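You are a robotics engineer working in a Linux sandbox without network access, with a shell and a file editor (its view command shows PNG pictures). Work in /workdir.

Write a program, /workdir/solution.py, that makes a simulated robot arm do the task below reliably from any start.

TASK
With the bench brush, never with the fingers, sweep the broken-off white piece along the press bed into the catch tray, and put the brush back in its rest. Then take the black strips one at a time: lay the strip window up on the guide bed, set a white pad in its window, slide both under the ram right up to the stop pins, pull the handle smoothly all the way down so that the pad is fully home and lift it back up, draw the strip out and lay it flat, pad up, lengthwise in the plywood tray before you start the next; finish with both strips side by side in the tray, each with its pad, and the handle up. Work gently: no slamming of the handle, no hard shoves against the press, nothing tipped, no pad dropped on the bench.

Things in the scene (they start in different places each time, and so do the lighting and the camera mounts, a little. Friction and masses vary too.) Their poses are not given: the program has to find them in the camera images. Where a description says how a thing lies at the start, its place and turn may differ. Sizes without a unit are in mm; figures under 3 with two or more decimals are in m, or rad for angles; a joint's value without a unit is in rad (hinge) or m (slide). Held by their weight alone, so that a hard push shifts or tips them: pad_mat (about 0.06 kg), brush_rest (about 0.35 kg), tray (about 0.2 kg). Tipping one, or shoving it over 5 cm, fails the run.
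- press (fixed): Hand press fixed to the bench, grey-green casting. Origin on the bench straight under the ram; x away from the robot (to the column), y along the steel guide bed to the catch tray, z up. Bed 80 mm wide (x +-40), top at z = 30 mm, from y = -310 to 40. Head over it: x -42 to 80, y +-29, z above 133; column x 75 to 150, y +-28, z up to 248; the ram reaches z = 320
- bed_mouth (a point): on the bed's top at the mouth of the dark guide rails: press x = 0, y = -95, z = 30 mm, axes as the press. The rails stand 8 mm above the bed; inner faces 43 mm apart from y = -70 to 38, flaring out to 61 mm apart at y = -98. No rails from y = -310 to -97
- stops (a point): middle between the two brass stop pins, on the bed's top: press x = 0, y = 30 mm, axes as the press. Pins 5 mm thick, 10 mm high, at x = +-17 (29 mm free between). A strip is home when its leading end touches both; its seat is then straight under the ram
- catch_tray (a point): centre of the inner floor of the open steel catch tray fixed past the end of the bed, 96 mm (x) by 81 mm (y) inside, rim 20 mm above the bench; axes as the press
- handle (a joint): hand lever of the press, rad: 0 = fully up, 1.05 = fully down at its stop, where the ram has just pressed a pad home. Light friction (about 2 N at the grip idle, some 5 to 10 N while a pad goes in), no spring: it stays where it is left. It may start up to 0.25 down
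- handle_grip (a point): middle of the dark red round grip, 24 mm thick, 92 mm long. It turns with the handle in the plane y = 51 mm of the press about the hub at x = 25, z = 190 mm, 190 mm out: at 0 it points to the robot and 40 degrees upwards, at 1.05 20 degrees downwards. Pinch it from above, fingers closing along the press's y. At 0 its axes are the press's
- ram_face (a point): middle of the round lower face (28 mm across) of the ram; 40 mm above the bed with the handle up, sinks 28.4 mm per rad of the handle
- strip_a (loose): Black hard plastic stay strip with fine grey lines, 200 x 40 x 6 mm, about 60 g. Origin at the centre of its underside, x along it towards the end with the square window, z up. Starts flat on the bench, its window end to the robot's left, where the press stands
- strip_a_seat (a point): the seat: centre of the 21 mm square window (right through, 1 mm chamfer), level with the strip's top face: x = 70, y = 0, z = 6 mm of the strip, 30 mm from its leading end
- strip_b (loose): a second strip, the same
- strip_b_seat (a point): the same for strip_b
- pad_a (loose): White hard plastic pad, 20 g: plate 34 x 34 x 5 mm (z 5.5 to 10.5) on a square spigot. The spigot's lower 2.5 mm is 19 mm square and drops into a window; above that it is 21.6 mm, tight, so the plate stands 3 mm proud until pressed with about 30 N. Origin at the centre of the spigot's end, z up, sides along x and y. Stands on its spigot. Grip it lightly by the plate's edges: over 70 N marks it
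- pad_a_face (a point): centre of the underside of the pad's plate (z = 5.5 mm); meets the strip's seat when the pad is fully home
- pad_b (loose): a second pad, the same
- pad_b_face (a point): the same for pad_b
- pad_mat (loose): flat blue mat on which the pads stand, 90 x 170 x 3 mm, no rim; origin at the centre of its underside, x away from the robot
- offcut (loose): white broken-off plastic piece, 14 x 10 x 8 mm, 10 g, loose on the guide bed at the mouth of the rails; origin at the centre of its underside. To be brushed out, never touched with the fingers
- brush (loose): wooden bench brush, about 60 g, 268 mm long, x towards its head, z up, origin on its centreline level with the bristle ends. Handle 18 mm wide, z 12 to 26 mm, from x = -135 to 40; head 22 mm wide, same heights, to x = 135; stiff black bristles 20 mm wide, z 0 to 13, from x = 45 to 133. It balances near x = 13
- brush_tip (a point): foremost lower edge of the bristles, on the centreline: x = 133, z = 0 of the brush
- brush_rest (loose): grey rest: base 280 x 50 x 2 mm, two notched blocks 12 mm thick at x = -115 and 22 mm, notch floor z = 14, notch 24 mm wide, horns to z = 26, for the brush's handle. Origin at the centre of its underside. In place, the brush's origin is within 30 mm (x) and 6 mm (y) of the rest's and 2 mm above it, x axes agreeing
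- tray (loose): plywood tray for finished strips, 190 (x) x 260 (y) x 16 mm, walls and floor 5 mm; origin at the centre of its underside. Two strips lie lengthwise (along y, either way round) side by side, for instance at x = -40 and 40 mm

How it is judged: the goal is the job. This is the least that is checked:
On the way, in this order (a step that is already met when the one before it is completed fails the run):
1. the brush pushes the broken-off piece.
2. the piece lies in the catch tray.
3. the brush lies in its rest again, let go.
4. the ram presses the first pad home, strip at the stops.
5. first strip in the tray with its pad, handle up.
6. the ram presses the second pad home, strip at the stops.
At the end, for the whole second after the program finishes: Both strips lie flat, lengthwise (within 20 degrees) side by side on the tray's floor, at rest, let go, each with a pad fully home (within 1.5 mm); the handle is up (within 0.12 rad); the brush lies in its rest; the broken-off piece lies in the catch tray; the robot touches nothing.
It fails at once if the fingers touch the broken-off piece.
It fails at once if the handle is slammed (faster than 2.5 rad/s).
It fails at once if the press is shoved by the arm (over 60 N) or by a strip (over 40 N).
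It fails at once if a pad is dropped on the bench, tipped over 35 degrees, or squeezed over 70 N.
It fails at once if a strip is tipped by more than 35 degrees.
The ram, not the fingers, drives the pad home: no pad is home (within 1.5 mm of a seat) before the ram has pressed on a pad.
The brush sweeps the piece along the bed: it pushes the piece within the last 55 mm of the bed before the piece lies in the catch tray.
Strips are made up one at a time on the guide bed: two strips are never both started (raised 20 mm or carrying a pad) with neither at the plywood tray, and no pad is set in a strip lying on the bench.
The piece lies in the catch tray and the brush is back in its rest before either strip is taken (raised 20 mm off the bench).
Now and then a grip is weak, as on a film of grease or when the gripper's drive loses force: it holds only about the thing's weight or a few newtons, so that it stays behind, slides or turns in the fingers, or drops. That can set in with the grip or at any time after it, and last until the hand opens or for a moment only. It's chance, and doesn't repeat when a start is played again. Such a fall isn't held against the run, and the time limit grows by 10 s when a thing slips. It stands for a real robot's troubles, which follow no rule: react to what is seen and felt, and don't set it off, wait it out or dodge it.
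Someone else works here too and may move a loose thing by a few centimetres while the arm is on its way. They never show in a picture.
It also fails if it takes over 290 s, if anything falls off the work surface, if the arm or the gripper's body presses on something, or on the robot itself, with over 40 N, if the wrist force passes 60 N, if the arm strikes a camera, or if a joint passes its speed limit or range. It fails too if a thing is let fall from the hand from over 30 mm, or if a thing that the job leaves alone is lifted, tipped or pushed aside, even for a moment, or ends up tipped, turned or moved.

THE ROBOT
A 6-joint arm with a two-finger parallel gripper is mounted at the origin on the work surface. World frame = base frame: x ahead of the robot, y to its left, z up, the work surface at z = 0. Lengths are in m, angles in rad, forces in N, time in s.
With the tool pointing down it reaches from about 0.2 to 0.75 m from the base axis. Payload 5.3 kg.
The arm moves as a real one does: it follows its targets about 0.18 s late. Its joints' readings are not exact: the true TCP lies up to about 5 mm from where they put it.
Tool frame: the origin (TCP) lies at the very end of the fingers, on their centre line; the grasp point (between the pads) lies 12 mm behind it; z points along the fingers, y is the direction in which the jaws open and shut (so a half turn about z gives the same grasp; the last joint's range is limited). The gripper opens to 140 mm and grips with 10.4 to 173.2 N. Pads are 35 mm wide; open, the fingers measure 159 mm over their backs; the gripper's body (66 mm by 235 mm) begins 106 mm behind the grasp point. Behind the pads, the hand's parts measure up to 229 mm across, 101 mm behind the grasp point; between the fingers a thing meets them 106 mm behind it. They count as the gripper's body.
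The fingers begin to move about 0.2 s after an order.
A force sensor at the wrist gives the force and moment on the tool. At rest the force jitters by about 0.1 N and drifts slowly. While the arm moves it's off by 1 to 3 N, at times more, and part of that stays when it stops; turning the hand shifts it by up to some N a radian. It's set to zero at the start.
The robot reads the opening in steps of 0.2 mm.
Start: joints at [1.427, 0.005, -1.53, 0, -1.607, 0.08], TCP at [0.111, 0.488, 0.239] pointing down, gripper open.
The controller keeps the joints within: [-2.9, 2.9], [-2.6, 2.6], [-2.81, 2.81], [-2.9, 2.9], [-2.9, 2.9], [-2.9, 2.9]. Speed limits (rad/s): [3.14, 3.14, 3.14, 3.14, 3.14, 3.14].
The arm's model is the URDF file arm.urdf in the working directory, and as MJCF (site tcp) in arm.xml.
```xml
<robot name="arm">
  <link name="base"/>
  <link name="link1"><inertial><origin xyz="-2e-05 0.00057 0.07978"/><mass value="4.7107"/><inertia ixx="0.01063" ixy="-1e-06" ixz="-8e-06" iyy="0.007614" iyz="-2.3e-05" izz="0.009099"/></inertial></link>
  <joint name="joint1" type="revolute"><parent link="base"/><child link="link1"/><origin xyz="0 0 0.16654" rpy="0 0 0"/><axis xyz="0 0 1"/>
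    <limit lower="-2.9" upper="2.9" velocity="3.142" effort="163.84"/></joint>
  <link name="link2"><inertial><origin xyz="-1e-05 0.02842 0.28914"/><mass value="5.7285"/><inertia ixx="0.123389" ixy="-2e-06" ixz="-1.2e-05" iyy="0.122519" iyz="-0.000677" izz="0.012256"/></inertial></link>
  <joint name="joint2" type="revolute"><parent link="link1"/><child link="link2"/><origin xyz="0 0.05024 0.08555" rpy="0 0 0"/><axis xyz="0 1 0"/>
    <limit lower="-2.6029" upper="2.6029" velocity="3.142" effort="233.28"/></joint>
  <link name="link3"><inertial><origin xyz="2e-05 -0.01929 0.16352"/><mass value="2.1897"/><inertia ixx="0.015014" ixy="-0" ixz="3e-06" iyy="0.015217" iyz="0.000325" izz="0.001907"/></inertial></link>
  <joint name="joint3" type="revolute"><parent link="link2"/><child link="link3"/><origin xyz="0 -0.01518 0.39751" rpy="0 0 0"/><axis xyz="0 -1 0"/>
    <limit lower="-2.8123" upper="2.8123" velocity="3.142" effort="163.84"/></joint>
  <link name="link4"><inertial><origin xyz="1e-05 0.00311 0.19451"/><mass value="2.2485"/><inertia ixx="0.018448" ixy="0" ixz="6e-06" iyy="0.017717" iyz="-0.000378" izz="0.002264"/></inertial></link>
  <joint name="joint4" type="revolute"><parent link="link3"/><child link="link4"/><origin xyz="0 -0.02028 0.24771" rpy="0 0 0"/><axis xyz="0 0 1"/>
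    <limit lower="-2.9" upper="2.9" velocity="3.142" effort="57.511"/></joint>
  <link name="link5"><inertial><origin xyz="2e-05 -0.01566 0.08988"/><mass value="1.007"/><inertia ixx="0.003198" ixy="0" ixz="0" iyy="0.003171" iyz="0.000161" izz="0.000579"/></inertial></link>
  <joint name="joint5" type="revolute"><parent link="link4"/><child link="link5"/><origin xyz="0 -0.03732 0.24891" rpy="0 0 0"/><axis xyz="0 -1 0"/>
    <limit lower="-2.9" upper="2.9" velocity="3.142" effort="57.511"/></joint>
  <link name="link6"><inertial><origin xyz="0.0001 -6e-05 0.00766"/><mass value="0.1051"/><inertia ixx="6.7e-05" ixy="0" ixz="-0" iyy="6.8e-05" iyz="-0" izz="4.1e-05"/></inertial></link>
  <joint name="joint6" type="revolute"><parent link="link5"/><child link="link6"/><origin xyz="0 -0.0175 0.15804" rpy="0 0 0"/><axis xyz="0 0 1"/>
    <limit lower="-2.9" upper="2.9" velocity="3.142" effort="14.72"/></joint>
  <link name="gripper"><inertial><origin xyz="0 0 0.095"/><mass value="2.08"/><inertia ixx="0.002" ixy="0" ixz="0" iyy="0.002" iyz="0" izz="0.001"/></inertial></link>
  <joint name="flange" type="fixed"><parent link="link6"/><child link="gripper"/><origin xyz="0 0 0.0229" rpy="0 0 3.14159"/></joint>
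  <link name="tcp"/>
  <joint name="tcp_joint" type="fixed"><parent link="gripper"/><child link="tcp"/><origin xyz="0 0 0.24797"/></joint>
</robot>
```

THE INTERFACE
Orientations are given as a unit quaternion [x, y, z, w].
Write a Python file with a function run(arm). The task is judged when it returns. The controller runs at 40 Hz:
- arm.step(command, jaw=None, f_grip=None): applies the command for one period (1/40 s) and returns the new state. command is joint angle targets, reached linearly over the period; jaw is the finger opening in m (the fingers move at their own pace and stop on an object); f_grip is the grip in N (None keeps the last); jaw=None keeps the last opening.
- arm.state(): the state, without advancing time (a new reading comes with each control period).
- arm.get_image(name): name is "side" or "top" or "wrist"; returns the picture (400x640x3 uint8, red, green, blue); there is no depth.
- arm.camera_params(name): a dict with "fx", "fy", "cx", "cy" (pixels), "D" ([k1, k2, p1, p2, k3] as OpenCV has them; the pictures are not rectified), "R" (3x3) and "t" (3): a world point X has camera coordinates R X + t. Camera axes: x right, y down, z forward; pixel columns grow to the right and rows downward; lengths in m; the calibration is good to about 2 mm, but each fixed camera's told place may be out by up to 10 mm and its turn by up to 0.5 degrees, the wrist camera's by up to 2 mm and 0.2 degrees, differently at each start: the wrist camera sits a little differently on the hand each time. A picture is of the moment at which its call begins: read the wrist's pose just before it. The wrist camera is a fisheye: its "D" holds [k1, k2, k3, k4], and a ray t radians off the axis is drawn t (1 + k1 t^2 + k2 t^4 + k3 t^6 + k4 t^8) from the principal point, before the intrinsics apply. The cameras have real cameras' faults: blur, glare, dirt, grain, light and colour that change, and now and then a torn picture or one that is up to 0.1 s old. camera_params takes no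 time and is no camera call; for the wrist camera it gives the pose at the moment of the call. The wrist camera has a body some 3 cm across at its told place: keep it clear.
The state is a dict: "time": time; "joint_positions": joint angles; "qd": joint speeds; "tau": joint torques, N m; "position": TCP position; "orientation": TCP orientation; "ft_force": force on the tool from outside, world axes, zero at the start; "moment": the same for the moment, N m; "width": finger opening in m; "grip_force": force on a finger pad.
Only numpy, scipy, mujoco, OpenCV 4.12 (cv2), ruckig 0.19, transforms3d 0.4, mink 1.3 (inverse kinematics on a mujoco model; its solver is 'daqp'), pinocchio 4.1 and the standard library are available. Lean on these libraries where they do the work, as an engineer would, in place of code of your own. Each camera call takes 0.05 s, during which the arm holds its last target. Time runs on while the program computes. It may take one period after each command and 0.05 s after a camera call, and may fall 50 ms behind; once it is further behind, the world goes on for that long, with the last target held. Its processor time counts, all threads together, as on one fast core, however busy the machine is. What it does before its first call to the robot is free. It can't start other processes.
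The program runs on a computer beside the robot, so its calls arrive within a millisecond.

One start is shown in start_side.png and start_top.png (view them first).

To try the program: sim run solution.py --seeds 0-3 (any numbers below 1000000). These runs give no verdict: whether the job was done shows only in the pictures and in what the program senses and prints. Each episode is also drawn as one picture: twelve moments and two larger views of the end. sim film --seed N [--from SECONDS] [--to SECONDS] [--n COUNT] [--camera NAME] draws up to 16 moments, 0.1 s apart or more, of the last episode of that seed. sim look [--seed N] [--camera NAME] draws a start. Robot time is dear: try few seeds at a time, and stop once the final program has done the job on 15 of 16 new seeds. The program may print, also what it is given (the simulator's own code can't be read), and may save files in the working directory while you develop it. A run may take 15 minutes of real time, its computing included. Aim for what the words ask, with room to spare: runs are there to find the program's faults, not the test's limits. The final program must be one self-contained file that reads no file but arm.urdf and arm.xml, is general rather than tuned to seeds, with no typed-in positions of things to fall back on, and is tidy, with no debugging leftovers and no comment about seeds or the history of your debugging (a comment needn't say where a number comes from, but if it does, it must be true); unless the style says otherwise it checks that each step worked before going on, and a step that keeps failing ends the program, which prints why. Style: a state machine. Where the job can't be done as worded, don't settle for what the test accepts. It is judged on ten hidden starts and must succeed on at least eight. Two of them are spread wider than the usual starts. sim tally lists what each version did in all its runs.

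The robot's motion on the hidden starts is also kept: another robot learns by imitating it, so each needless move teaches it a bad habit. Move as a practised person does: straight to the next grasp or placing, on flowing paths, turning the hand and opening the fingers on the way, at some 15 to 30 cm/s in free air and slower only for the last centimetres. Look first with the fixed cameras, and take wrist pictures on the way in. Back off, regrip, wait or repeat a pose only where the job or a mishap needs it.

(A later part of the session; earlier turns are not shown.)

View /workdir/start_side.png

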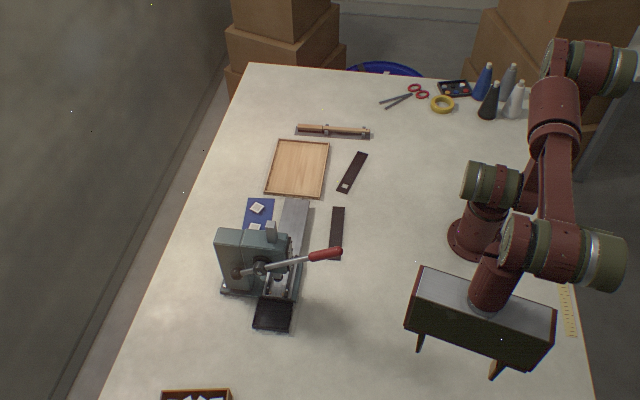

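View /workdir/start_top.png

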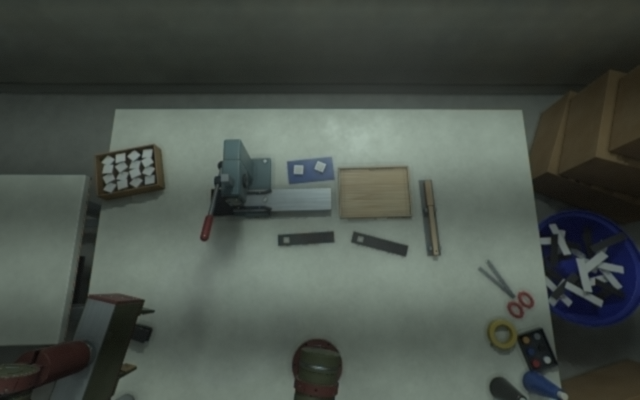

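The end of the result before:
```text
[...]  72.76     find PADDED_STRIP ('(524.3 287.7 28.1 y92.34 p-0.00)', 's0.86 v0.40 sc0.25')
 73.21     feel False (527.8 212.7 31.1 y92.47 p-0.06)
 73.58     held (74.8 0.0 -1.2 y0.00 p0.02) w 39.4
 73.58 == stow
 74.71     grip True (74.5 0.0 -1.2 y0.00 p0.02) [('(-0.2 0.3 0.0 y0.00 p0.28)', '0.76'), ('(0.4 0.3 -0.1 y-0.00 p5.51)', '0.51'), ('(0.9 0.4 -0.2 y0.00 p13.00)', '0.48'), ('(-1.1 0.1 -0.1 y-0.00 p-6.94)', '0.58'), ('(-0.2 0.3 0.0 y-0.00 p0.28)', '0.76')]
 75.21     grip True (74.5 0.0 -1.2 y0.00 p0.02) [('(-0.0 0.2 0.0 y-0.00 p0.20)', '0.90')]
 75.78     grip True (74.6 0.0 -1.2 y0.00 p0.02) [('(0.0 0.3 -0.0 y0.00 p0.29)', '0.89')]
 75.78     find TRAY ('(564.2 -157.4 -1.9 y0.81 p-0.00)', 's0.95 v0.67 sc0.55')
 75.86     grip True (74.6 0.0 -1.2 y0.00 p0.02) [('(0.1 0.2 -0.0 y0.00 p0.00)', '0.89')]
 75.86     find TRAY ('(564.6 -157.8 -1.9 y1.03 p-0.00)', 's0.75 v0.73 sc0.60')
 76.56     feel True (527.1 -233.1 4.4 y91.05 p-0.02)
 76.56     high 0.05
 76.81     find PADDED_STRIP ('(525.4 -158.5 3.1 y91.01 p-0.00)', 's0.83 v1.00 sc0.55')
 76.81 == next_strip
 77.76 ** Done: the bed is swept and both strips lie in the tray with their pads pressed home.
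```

View /workdir/pics/film_25_1.png

```bash
cd /workdir; python dev/tk.py 1 33.6 38.6 3; python dev/tk.py 1 20.9 21.7 1; python dev/tk.py 1 28.1 31 3; python dev/tk.py 1 41.4 43 3
```

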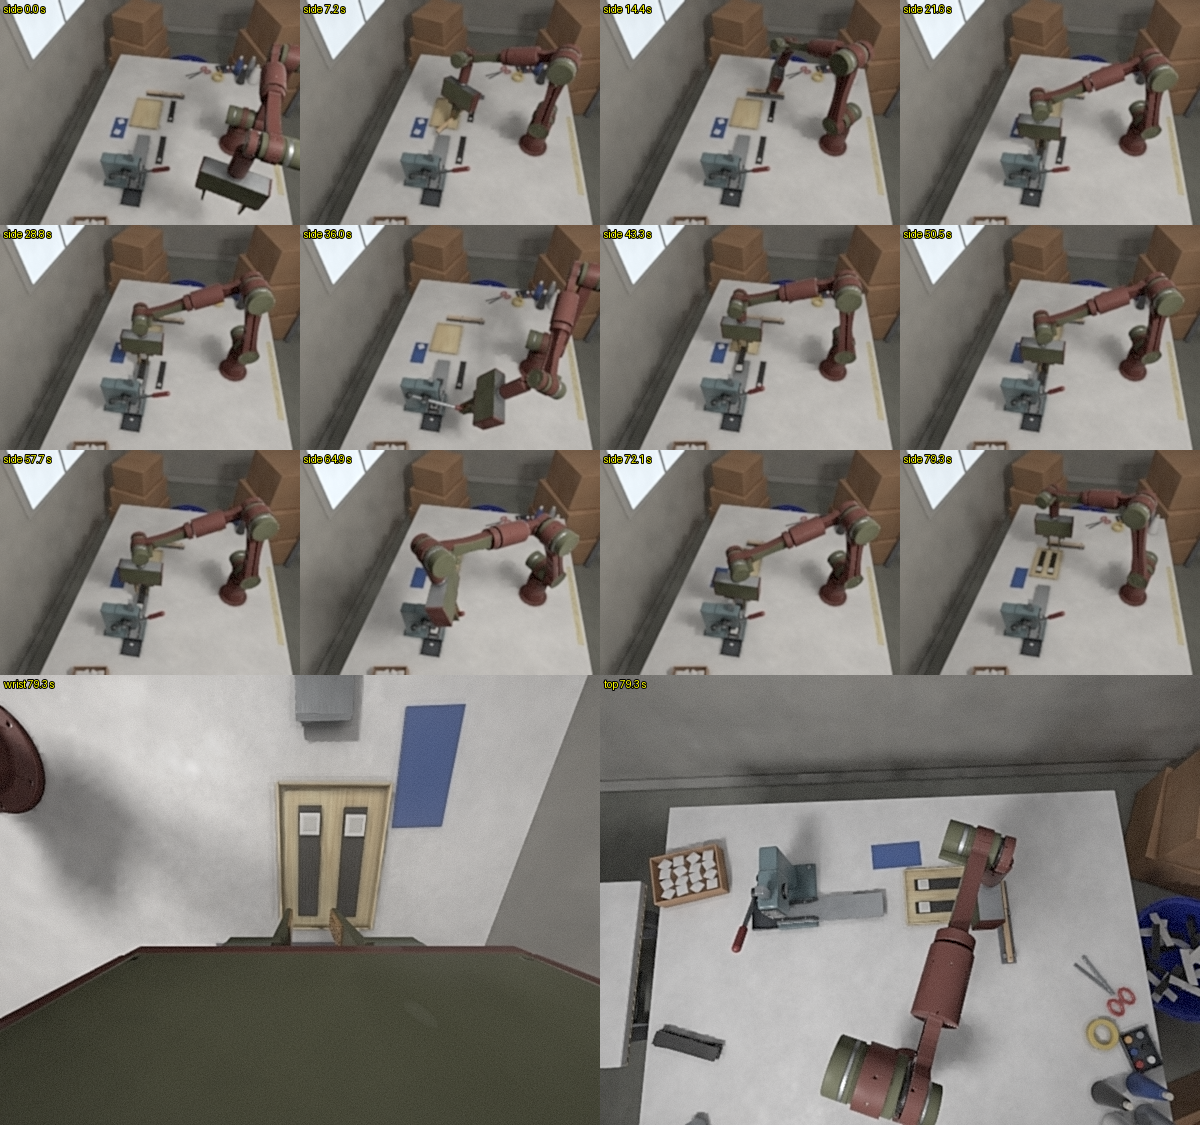

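```text
33.61 take_han [380.8 403.0 310.1] [2.5 4.4] err [-0.5  1.8 15.2] F [-1.0  0.2  1.3] w 60.0 g 0.0
33.68 take_han [380.2 403.0 295.8] [2.5 4.4] err [-0.5  1.9 15.1] F [-0.7  1.3  1.0] w 60.0 g 0.0
33.76 take_han [379.6 403.0 284.5] [2.5 4.4] err [-0.7  1.8 12.1] F [-0.9  0.1 -1.8] w 60.0 g 0.0
33.83 take_han [379.1 402.9 276.4] [2.5 4.4] err [-0.8  1.6  8.5] F [-0.4 -0.1 -1.3] w 60.0 g 0.0
33.91 take_han [378.6 402.9 270.1] [2.5 4.4] err [-0.9  1.5  6.1] F [-1.6 -0.4 -0.5] w 60.0 g 0.0
33.98 take_han [378.4 402.9 267.3] [2.5 4.4] err [-0.7  1.2  2.7] F [-0.8 -0.4 -1.5] w 60.0 g 0.0
34.06 take_han [378.4 402.9 267.0] [2.5 4.4] err [-0.7  0.9 -0.0] F [-0.9 -0.1 -0.8] w 60.0 g 0.0
34.13 take_han [378.4 402.9 267.0] [2.5 4.4] err [-0.5  0.8 -0.5] F [-0.9 -0.1 -0.1] w 60.0 g 0.0
34.21 take_han [378.4 402.9 267.0] [2.5 4.4] err [-0.3  0.7 -0.3] F [-0.9 -0.1  0.2] w 57.8 g 0.0
34.28 take_han [378.4 402.9 267.0] [2.5 4.4] err [-0.2  0.6 -0.2] F [-1.0 -0.0  0.2] w 41.4 g 0.0
34.36 take_han [378.4 402.9 267.0] [2.5 4.4] err [-0.1 -0.8 -0.2] F [ -6.8 -15.2   4.4] w 23.9 g 23.5
34.43 take_han [378.4 402.7 267.0] [2.5 4.4] err [-0.1 -0.8 -0.2] F [-8.9 -7.0  1.7] w 23.9 g 18.0
34.51 pull_han [378.1 402.6 266.6] [2.5 4.2] err [ 0.2 -0.7  0.2] F [-5.4 -4.1  1.0] w 23.9 g 18.0
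34.58 pull_han [376.7 402.5 263.6] [2.5 3.2] err [ 1.3 -0.6  2.7] F [ 0.1 -3.9  2.6] w 23.9 g 18.0
34.66 pull_han [373.7 402.4 256.5] [2.5 0.8] err [ 2.8 -0.6  6.5] F [-0.7 -4.5  4.0] w 23.9 g 18.0
34.73 pull_han [370.2 402.2 247.2] [ 2.5 -2.3] err [ 3.5 -0.5  9.3] F [-1.7 -5.0  3.3] w 23.9 g 18.0
34.81 pull_han [367.2 402.0 237.5] [ 2.5 -5.5] err [ 3.3 -0.6 10.6] F [-1.6 -4.2  1.6] w 23.9 g 18.0
34.88 pull_han [364.8 401.8 227.6] [ 2.5 -8.6] err [ 2.8 -0.6 11.1] F [ 0.3 -5.3 -0.5] w 23.9 g 18.0
34.96 pull_han [362.9 401.7 217.6] [  2.5 -11.8] err [ 2.2 -0.7 11.3] F [ 0.3 -4.5  0.5] w 23.9 g 18.0
35.03 pull_han [361.5 401.6 207.5] [  2.5 -15.0] err [ 1.5 -0.8 11.5] F [ 0.7 -5.1 -0.2] w 23.9 g 18.0
35.11 pull_han [360.8 401.5 197.4] [  2.5 -18.1] err [ 0.8 -0.9 11.5] F [ 0.8 -4.0  0.7] w 23.9 g 18.0
35.18 pull_han [360.6 401.5 187.2] [  2.5 -21.3] err [ 0.1 -1.0 11.5] F [-0.0 -4.4 -0.5] w 23.9 g 18.0
35.26 pull_han [360.9 401.5 177.0] [  2.5 -24.5] err [-0.6 -1.1 11.5] F [-0.1 -4.4 -0.3] w 23.9 g 18.0
35.33 pull_han [361.8 401.5 166.9] [  2.5 -27.6] err [-1.3 -1.2 11.3] F [-0.5 -3.9 -0.0] w 23.9 g 18.0
35.41 pull_han [363.3 401.5 156.8] [  2.5 -30.8] err [-1.9 -1.4 11.2] F [-0.4 -2.2  0.6] w 23.9 g 18.0
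35.48 pull_han [365.2 401.6 147.3] [  2.5 -33.8] err [-2.4 -1.5 10.5] F [-1.5 -4.3  1.3] w 23.9 g 18.0
35.56 pull_han [366.9 401.7 140.3] [  2.5 -36.1] err [-2.4 -1.6  7.9] F [-2.0 -3.6 -1.9] w 23.9 g 18.0
35.63 pull_han [368.0 401.7 136.4] [  2.5 -37.3] err [-1.8 -1.6  5.0] F [-2.7 -4.8 -2.4] w 23.9 g 18.0
35.71 pull_han [368.5 401.6 134.7] [  2.5 -37.9] err [-1.2 -1.6  2.6] F [-4.7 -6.0  2.1] w 23.9 g 18.0
35.78 pull_han [368.9 401.6 133.1] [  2.5 -38.4] err [-1.0 -1.5  2.3] F [-6.1 -7.1  4.9] w 23.9 g 18.0
35.86 pull_han [369.3 401.5 131.6] [  2.5 -38.9] err [-1.1 -1.4  2.7] F [-8.4 -7.4  5.6] w 23.9 g 18.0
35.93 pull_han [369.7 401.4 130.0] [  2.5 -39.4] err [-1.1 -1.3  3.3] F [-10.5  -8.5   6.9] w 23.9 g 18.0
36.01 pull_han [370.1 401.3 128.5] [  2.5 -39.9] err [-1.1 -1.2  3.9] F [-9.1 -7.9  3.8] w 23.9 g 18.0
36.08 pull_han [370.5 401.2 127.0] [  2.5 -40.4] err [-1.1 -1.1  4.2] F [-10.2  -8.1   4.9] w 23.9 g 18.0
36.16 pull_han [370.9 401.1 125.4] [  2.5 -40.9] err [-1.2 -1.0  4.6] F [-11.9  -8.2   5.9] w 23.9 g 18.0
36.23 pull_han [371.4 401.0 123.9] [  2.5 -41.4] err [-1.1 -0.9  4.6] F [-3.8 -5.9 -0.8] w 23.9 g 18.0
36.31 pull_han [371.9 400.9 122.4] [  2.5 -41.9] err [-1.1 -0.8  4.6] F [-5.7 -5.8 -0.1] w 23.9 g 18.0
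36.38 pull_han [372.4 400.9 120.9] [  2.5 -42.4] err [-1.1 -0.8  4.7] F [-5.7 -6.2  0.5] w 23.9 g 18.0
36.46 pull_han [373.0 400.8 119.4] [  2.5 -42.9] err [-1.1 -0.7  4.7] F [-4.7 -5.6 -0.6] w 23.9 g 18.0
36.53 pull_han [373.5 400.8 117.9] [  2.5 -43.4] err [-1.1 -0.6  4.8] F [-7.4 -5.8  1.1] w 23.9 g 18.0
36.61 pull_han [374.1 400.7 116.4] [  2.5 -43.9] err [-1.1 -0.6  4.8] F [-5.5 -5.2 -0.8] w 23.9 g 18.0
36.68 pull_han [374.6 400.7 114.9] [  2.5 -44.4] err [-1.2 -0.5  5.1] F [-14.2  -8.3   7.2] w 23.9 g 18.0
36.76 lift_han [373.7 400.1 119.4] [  2.0 -44.1] err [ 0.3  0.1 -0.3] F [-20.3 -10.6  12.6] w 23.9 g 18.0
36.83 lift_han [373.0 399.8 120.3] [  2.0 -43.8] err [ 0.8  0.3 -0.6] F [-12.0  -9.6   4.9] w 23.9 g 18.0
36.91 lift_han [371.1 399.6 124.7] [  2.0 -42.3] err [ 1.9  0.4 -3.0] F [ 1.7 -4.0 -4.6] w 23.9 g 18.0
36.98 lift_han [368.0 399.5 133.5] [  2.0 -39.4] err [ 3.4  0.5 -7.3] F [ 0.5 -1.0 -5.4] w 23.9 g 18.0
37.06 lift_han [364.7 399.4 144.4] [  2.0 -35.8] err [  3.9   0.6 -10.0] F [ 1.1 -0.3 -5.0] w 23.9 g 18.0
37.13 lift_han [362.1 399.2 155.7] [  2.0 -32.2] err [  3.6   0.8 -10.5] F [ 3.9  0.1 -4.0] w 23.9 g 18.0
37.21 lift_han [360.3 399.2 167.2] [  2.0 -28.6] err [  3.1   0.9 -10.6] F [ 7.1  2.1 -5.4] w 23.9 g 18.0
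37.28 lift_han [359.2 399.2 178.8] [  2.0 -25.0] err [ 2.6  1.0 -9.6] F [ 5.6  1.8 -3.1] w 23.9 g 18.0
37.36 lift_han [358.9 399.2 190.4] [  2.0 -21.3] err [ 2.1  1.1 -9.3] F [ 7.2  3.4 -3.3] w 23.9 g 18.0
37.43 lift_han [359.3 399.3 202.0] [  2.0 -17.7] err [ 1.6  1.1 -9.2] F [ 9.0  3.9 -2.9] w 23.9 g 18.0
37.51 lift_han [360.5 399.4 213.6] [  2.0 -14.1] err [ 1.1  1.1 -9.1] F [11.0  4.1 -4.2] w 23.9 g 18.0
37.58 lift_han [362.5 399.6 225.1] [  2.0 -10.5] err [ 0.6  1.2 -9.1] F [10.9  5.2 -5.5] w 23.9 g 18.0
37.66 lift_han [365.2 399.8 236.4] [ 2.0 -6.9] err [-0.0  1.1 -9.1] F [11.9  4.6 -6.8] w 23.9 g 18.0
37.73 lift_han [368.7 400.0 247.5] [ 2.0 -3.3] err [-0.6  1.1 -9.0] F [11.8  5.6 -8.3] w 23.9 g 18.0
37.81 lift_han [372.8 400.3 258.4] [2.0 0.4] err [-1.3  1.2 -9.0] F [11.6  5.2 -8.2] w 23.9 g 18.0
37.88 lift_han [377.7 400.6 268.9] [2.0 4.0] err [-2.0  1.2 -8.9] F [12.4  4.1 -8.7] w 23.9 g 18.0
37.96 lift_han [383.2 400.9 279.2] [2.0 7.6] err [-2.7  1.1 -8.8] F [11.0  4.8 -9.6] w 23.9 g 18.0
38.03 lift_han [388.8 401.2 288.3] [ 2.0 10.9] err [-2.9  1.2 -7.9] F [10.8  3.8 -9.6] w 23.9 g 18.0
38.11 lift_han [392.9 401.5 294.1] [ 2.0 13.1] err [-1.8  1.3 -5.2] F [ 9.0  3.4 -8.0] w 23.9 g 18.0
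38.18 lift_han [394.6 401.6 296.1] [ 2.0 14.0] err [ 0.1  1.3 -1.8] F [ 8.5  3.4 -6.1] w 23.9 g 18.0
38.26 lift_han [394.9 401.7 296.2] [ 2.0 14.0] err [1.4 1.3 0.4] F [ 6.3  3.5 -5.5] w 23.9 g 18.0
38.33 lift_han [394.9 401.7 296.2] [ 2.0 14.0] err [1.9 1.4 1.1] F [ 5.3  3.2 -5.9] w 23.9 g 18.0
38.41 lift_han [394.9 401.7 296.2] [ 2.0 14.0] err [2.0 1.4 1.2] F [ 6.4  2.0 -7.4] w 23.9 g 18.0
38.48 lift_han [394.9 401.7 296.2] [ 2.0 14.0] err [1.6 1.1 1.4] F [-1.1  0.6  1.2] w 25.8 g 0.0
38.56 lift_han [394.9 401.7 296.4] [ 2.0 14.0] err [ 0.4 -0.2  1.6] F [-0.2 -0.1 -0.1] w 42.3 g 0.0
20.91 lay_stri [518.7 109.2  45.2] [92.0  0.0] err [ -6.5 -21.0  -0.2] F [-0.8 -0.9 -1.0] w 39.0 g 40.0
20.93 lay_stri [520.7 114.5  45.2] [92.0  0.0] err [ -6.4 -20.5  -0.2] F [ 0.4 -0.5 -0.8] w 39.0 g 40.0
20.96 lay_stri [522.6 119.5  45.2] [92.1  0.0] err [ -6.1 -19.9  -0.2] F [-0.0  0.4 -1.0] w 39.0 g 40.0
20.98 lay_stri [524.4 124.0  45.2] [92.1  0.0] err [ -5.7 -18.9  -0.2] F [ 0.6  0.5 -0.9] w 39.0 g 40.0
21.01 lay_stri [525.9 128.0  45.1] [92.1  0.0] err [ -5.2 -17.7  -0.2] F [1.0 2.2 0.1] w 39.0 g 40.0
21.03 lay_stri [527.3 131.5  45.0] [92.1  0.0] err [ -4.7 -16.2  -0.1] F [ 1.0  1.5 -0.7] w 39.0 g 40.0
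21.06 lay_stri [528.4 134.5  44.7] [92.1  0.0] err [ -4.0 -14.6   0.3] F [ 0.4  1.3 -0.2] w 39.0 g 40.0
21.08 lay_stri [529.3 137.0  44.0] [92.2  0.0] err [ -3.4 -12.8   0.9] F [ 0.4  1.0 -0.4] w 39.0 g 40.0
21.11 lay_stri [530.1 138.9  42.9] [92.2  0.0] err [ -2.7 -10.9   1.8] F [0.9 2.3 0.2] w 39.0 g 40.0
21.13 lay_stri [530.6 140.2  41.5] [92.2  0.0] err [-2.0 -9.1  2.8] F [1.1 2.7 0.0] w 39.0 g 40.0
21.16 lay_stri [531.0 141.1  39.9] [92.2  0.0] err [-1.6 -7.3  3.7] F [1.9 2.6 0.1] w 39.0 g 40.0
21.18 lay_stri [531.2 141.6  38.2] [92.2  0.0] err [-1.6 -5.7  4.4] F [ 1.5  2.5 -0.2] w 39.0 g 40.0
21.21 lay_stri [531.3 141.8  36.4] [92.2  0.0] err [-2.0 -4.6  4.8] F [-0.4  1.8  1.2] w 39.0 g 40.0
21.23 lay_stri [531.3 141.8  34.8] [92.2  0.0] err [-2.4 -3.6  4.6] F [-2.5  0.6 -2.1] w 39.0 g 40.0
21.26 lay_stri [531.3 141.8  33.3] [92.2  0.0] err [-2.1 -2.7  4.6] F [-1.1  1.2 -1.5] w 39.0 g 40.0
21.28 lay_stri [531.3 141.8  32.0] [92.2  0.0] err [-1.2 -1.9  4.5] F [ 0.0  1.0 -1.9] w 39.0 g 40.0
21.31 lay_stri [531.3 141.8  31.1] [92.2  0.0] err [-0.1 -1.3  4.3] F [ 1.1  1.1 -0.5] w 39.0 g 40.0
21.33 lay_stri [531.3 141.7  30.6] [92.2  0.0] err [ 0.7 -0.8  3.8] F [ 1.5  1.0 -0.5] w 39.0 g 40.0
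21.36 lay_stri [531.3 141.7  30.2] [92.2  0.0] err [ 1.1 -0.7  3.0] F [ 1.1  0.6 -1.0] w 39.0 g 40.0
21.38 lay_stri [531.3 141.7  30.0] [92.2  0.0] err [ 1.2 -0.7  2.3] F [0.0 0.9 1.1] w 39.0 g 40.0
21.41 lay_stri [531.3 141.7  29.8] [92.2  0.0] err [ 1.3 -0.6  1.7] F [0.0 1.5 2.3] w 39.0 g 40.0
21.43 lay_stri [531.3 141.7  29.6] [92.2  0.0] err [ 1.2 -0.6  1.4] F [0.1 2.2 3.3] w 39.0 g 40.0
21.46 lay_stri [532.6 141.1  31.0] [92.1  0.0] err [ 0.0 -0.0 -0.2] F [-2.8  2.4 12.5] w 39.0 g 40.0
21.48 lay_stri [532.6 141.1  31.0] [92.1  0.0] err [-0.0  0.0 -0.2] F [-2.3  2.5 11.8] w 39.0 g 40.0
21.51 lay_stri [532.6 141.1  31.0] [92.1  0.0] err [ 0.0  0.0 -0.2] F [-2.4  2.4 11.7] w 39.0 g 40.0
21.53 lay_stri [532.6 141.1  31.0] [92.1  0.0] err [ 0.0  0.0 -0.2] F [-2.5  2.4 11.9] w 39.0 g 40.0
21.56 lay_stri [532.6 141.1  31.0] [92.1  0.0] err [ 0.0  0.0 -0.2] F [-2.4  2.4 11.9] w 39.0 g 40.0
21.58 lay_stri [532.6 141.1  31.0] [92.1  0.0] err [ 0.0 -0.0 -0.2] F [-2.3  2.4 11.8] w 39.0 g 40.0
21.61 lay_stri [532.6 141.1  31.0] [92.1  0.0] err [-0.0  0.0 -0.3] F [-2.5  2.4 11.9] w 39.0 g 40.0
21.63 lay_stri [532.6 141.1  31.0] [92.1  0.0] err [ 0.0  0.0 -0.2] F [-2.3  2.4 12.0] w 39.0 g 40.0
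21.66 lay_stri [532.6 141.1  31.0] [92.1  0.0] err [-0.1 -0.1 -0.4] F [-0.1 -0.6 -0.8] w 41.2 g 0.0
21.68 lay_stri [532.6 141.1  31.0] [92.1  0.0] err [-0.1 -0.1 -0.5] F [1.2 1.3 0.7] w 45.6 g 0.0
28.11 take_str [535.3  66.2  29.8] [92.1  0.0] err [0.8 0.0 4.7] F [ 0.7  0.6 -0.3] w 56.1 g 0.0
28.18 take_str [535.3  66.2  29.4] [92.1  0.0] err [ 0.3 -0.1  2.0] F [-0.1  0.3 -0.7] w 56.1 g 0.0
28.26 take_str [535.3  66.2  29.4] [92.1  0.0] err [ 0.1 -0.2  0.7] F [ 0.1  0.1 -0.2] w 56.1 g 0.0
28.33 take_str [535.3  66.2  29.4] [92.1  0.0] err [ 0.1 -0.2  0.3] F [ 0.6 -0.0 -0.1] w 56.1 g 0.0
28.41 take_str [535.3  66.2  29.4] [92.1  0.0] err [ 0.0 -0.2  0.0] F [ 0.5  0.0 -0.1] w 56.1 g 0.0
28.48 take_str [535.3  66.2  29.4] [92.1  0.0] err [-0.1 -0.2 -0.2] F [0.4 0.0 0.1] w 43.8 g 0.0
28.56 take_str [535.3  66.2  29.4] [92.1  0.0] err [-0.1 -0.2 -0.2] F [0.2 0.2 2.2] w 39.9 g 15.0
28.63 slide_in [535.2  66.3  29.4] [92.2  0.0] err [ 0.1 -0.4 -0.3] F [0.1 0.3 2.5] w 39.9 g 15.0
28.71 slide_in [534.4  68.4  30.0] [92.4  0.0] err [ 0.8 -2.5 -0.9] F [ 0.3 -0.8  2.4] w 39.9 g 15.0
28.78 slide_in [534.0  74.8  30.1] [92.5  0.0] err [ 1.0 -7.2 -1.0] F [ 1.3 -1.8  0.6] w 39.9 g 15.0
28.86 slide_in [533.6  84.1  30.1] [92.5  0.0] err [  0.7 -10.6  -1.0] F [ 0.9 -1.3  0.6] w 39.9 g 15.0
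28.93 slide_in [533.2  93.9  30.1] [92.5  0.0] err [  0.2 -11.6  -1.0] F [-0.3 -0.6  0.1] w 39.9 g 15.0
29.01 slide_in [532.8 103.6  30.1] [92.5  0.0] err [ -0.1 -11.5  -0.7] F [ 0.7  0.3 -0.2] w 39.9 g 15.0
29.08 slide_in [532.4 113.3  30.1] [92.5  0.0] err [  0.1 -11.1  -0.3] F [ 0.3 -0.4 -1.0] w 39.9 g 15.0
29.16 slide_in [532.0 123.1  30.1] [92.5  0.0] err [  0.3 -10.8   0.0] F [ 0.1  0.4 -0.9] w 39.9 g 15.0
29.23 slide_in [531.5 132.8  30.1] [92.5  0.0] err [  0.5 -10.6   0.2] F [-0.5  0.5 -1.3] w 39.9 g 15.0
29.31 slide_in [531.1 142.6  30.1] [92.5  0.0] err [  0.6 -10.6   0.2] F [-0.2 -0.3 -0.5] w 39.9 g 15.0
29.38 slide_in [530.7 152.3  30.1] [92.5  0.0] err [  0.7 -10.6   0.2] F [-0.0  0.7 -0.7] w 39.9 g 15.0
29.46 slide_in [530.3 162.0  30.0] [92.5  0.0] err [  0.7 -10.6   0.2] F [ 0.4  0.3 -0.6] w 39.9 g 15.0
29.53 slide_in [529.9 171.8  30.0] [92.5  0.0] err [  0.7 -10.7   0.1] F [ 0.6 -0.1 -1.1] w 39.9 g 15.0
29.61 slide_in [529.4 181.5  30.0] [92.5  0.0] err [  0.7 -10.8   0.1] F [ 1.1 -0.0 -0.9] w 39.9 g 15.0
29.68 slide_in [529.0 191.3  30.0] [92.5  0.0] err [  0.7 -10.8   0.1] F [ 0.6  0.4 -1.4] w 39.9 g 15.0
29.76 slide_in [528.7 200.0  30.0] [92.5  0.0] err [  0.7 -10.0   0.1] F [-0.1  0.6 -0.6] w 39.9 g 15.0
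29.83 slide_in [528.4 205.2  30.0] [92.5  0.0] err [ 0.6 -6.7  0.1] F [ 0.3  1.5 -0.5] w 39.9 g 15.0
29.91 slide_in [528.3 207.1  30.0] [92.5  0.0] err [ 0.4 -3.0  0.1] F [ 0.3  1.2 -0.7] w 39.9 g 15.0
29.98 slide_in [528.3 207.8  30.0] [92.5  0.0] err [ 0.2 -1.4  0.0] F [ 0.4  0.8 -0.8] w 39.9 g 15.0
30.06 slide_in [528.3 208.5  29.9] [92.5  0.0] err [ 0.1 -1.1  0.0] F [ 0.3  0.3 -0.4] w 39.9 g 15.0
30.13 slide_in [528.3 209.2  29.9] [92.5  0.0] err [ 0.2 -1.2  0.0] F [ 0.2  0.2 -0.7] w 39.9 g 15.0
30.21 slide_in [528.2 209.8  29.9] [92.5  0.0] err [ 0.3 -1.3  0.1] F [ 0.2  0.3 -0.8] w 39.9 g 15.0
30.28 slide_in [528.2 210.5  29.9] [92.5  0.0] err [ 0.3 -1.4  0.1] F [ 0.3  0.2 -0.6] w 39.9 g 15.0
30.36 slide_in [528.2 211.2  29.9] [92.5  0.0] err [ 0.3 -1.3  0.1] F [ 0.4  0.3 -0.7] w 39.9 g 15.0
30.43 slide_in [528.1 211.9  29.9] [92.5  0.0] err [ 0.3 -1.4  0.1] F [ 0.6  0.2 -0.6] w 39.9 g 15.0
30.51 slide_in [528.1 212.5  29.9] [92.5  0.0] err [ 0.3 -1.3  0.0] F [ 0.4  0.2 -0.7] w 39.9 g 15.0
30.58 slide_in [528.1 213.2  29.9] [92.5  0.0] err [ 0.3 -1.3  0.1] F [ 0.5  0.3 -0.5] w 39.9 g 15.0
30.66 slide_in [528.1 213.9  29.9] [92.5  0.0] err [ 0.2 -1.4  0.1] F [ 0.9 -3.4 -0.5] w 39.9 g 15.0
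30.73 slide_in [528.3 212.5  30.0] [92.5  0.1] err [-0.2  0.0 -0.0] F [ 1.3 -3.3 -0.2] w 39.9 g 15.0
30.81 slide_in [528.3 212.5  30.0] [92.5  0.1] err [-0.2 -0.0 -0.1] F [ 1.1 -3.4 -0.5] w 39.9 g 15.0
30.88 slide_in [528.3 212.5  30.0] [92.5  0.1] err [-0.2  0.1 -0.1] F [-0.0  1.9  0.2] w 42.0 g 0.0
30.96 take_han [528.3 212.5  30.1] [92.5  0.1] err [-0.2  0.1 -0.2] F [ 0.7 -0.4  0.2] w 52.6 g 0.0
41.41 take_str [528.3 212.7  30.0] [92.5  0.0] err [-0.4  0.1  3.7] F [-0.4  0.1 -1.0] w 56.1 g 0.0
41.48 take_str [528.3 212.7  29.4] [92.5  0.0] err [-0.6  0.0  0.7] F [-0.1 -0.1 -0.4] w 56.1 g 0.0
41.56 take_str [528.3 212.7  29.4] [92.5  0.0] err [-0.4  0.2 -0.2] F [0.3 0.2 0.2] w 56.1 g 0.0
41.63 take_str [528.3 212.7  29.4] [92.5  0.0] err [-0.2  0.2 -0.2] F [0.4 0.2 0.2] w 56.1 g 0.0
41.71 take_str [528.3 212.7  29.4] [92.5  0.0] err [-0.2  0.3 -0.2] F [0.2 0.3 0.2] w 56.1 g 0.0
41.78 take_str [528.3 212.7  29.4] [92.5  0.0] err [-0.2  0.3 -0.2] F [0.1 0.2 0.4] w 49.5 g 0.0
41.86 take_str [528.3 212.7  29.4] [92.5  0.0] err [-0.2  0.2 -0.2] F [-0.2  0.3  0.6] w 39.4 g 40.0
41.93 stow [528.3 212.7  29.4] [92.5  0.0] err [-0.2  0.3 -0.2] F [-0.2  0.3  0.4] w 39.4 g 40.0
42.01 stow [528.3 211.5  29.4] [92.5  0.0] err [-0.3  1.4 -0.3] F [-0.1  0.2  0.4] w 39.4 g 40.0
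42.08 stow [528.6 206.6  29.4] [92.5  0.0] err [-0.4  6.0 -0.3] F [-1.1  6.5 10.1] w 39.4 g 40.0
42.16 stow [529.0 197.0  29.5] [92.5  0.0] err [-0.3 12.2 -0.5] F [-0.4  7.0  9.4] w 39.4 g 40.0
42.23 stow [529.5 185.2  29.7] [92.5  0.0] err [-0.4 15.8 -0.6] F [-0.0  6.9 11.1] w 39.4 g 40.0
42.31 stow [530.0 173.2  29.8] [92.5  0.0] err [-0.4 17.2 -0.8] F [ 1.2  7.3 13.6] w 39.4 g 40.0
42.38 stow [530.5 161.3  30.0] [92.5  0.0] err [-0.3 17.7 -1.0] F [-0.5  8.3 13.8] w 39.4 g 40.0
42.46 stow [531.0 148.9  30.2] [92.5  0.0] err [-0.3 18.4 -1.2] F [ 0.2  8.0 14.1] w 39.4 g 40.0
42.53 stow [531.6 135.8  31.1] [92.5  0.0] err [-0.4 19.4 -2.0] F [ 0.7  8.6 13.4] w 39.4 g 40.0
42.61 stow [532.2 122.4  32.9] [92.5 -0.0] err [-0.8 19.5 -3.8] F [-0.2  4.0  6.9] w 39.4 g 40.0
42.68 stow [533.0 108.8  35.4] [92.5 -0.0] err [-1.1 19.4 -6.1] F [ 0.4  0.4 -0.4] w 39.4 g 40.0
42.76 stow [534.6  92.3  38.0] [92.4 -0.0] err [-2.4 21.6 -7.3] F [ 0.9  1.9 -0.5] w 39.4 g 40.0
42.83 stow [537.2  71.9  40.4] [92.4 -0.0] err [-4.1 25.4 -7.4] F [-0.2  1.7 -1.3] w 39.4 g 40.0
42.91 stow [540.7  50.4  42.1] [92.3 -0.0] err [-5.7 27.1 -7.2] F [0.7 0.6 0.5] w 39.4 g 40.0
42.98 stow [544.7  30.8  42.9] [92.1 -0.0] err [-7.4 25.7 -6.8] F [-0.4 -1.6 -1.9] w 39.4 g 40.0
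```

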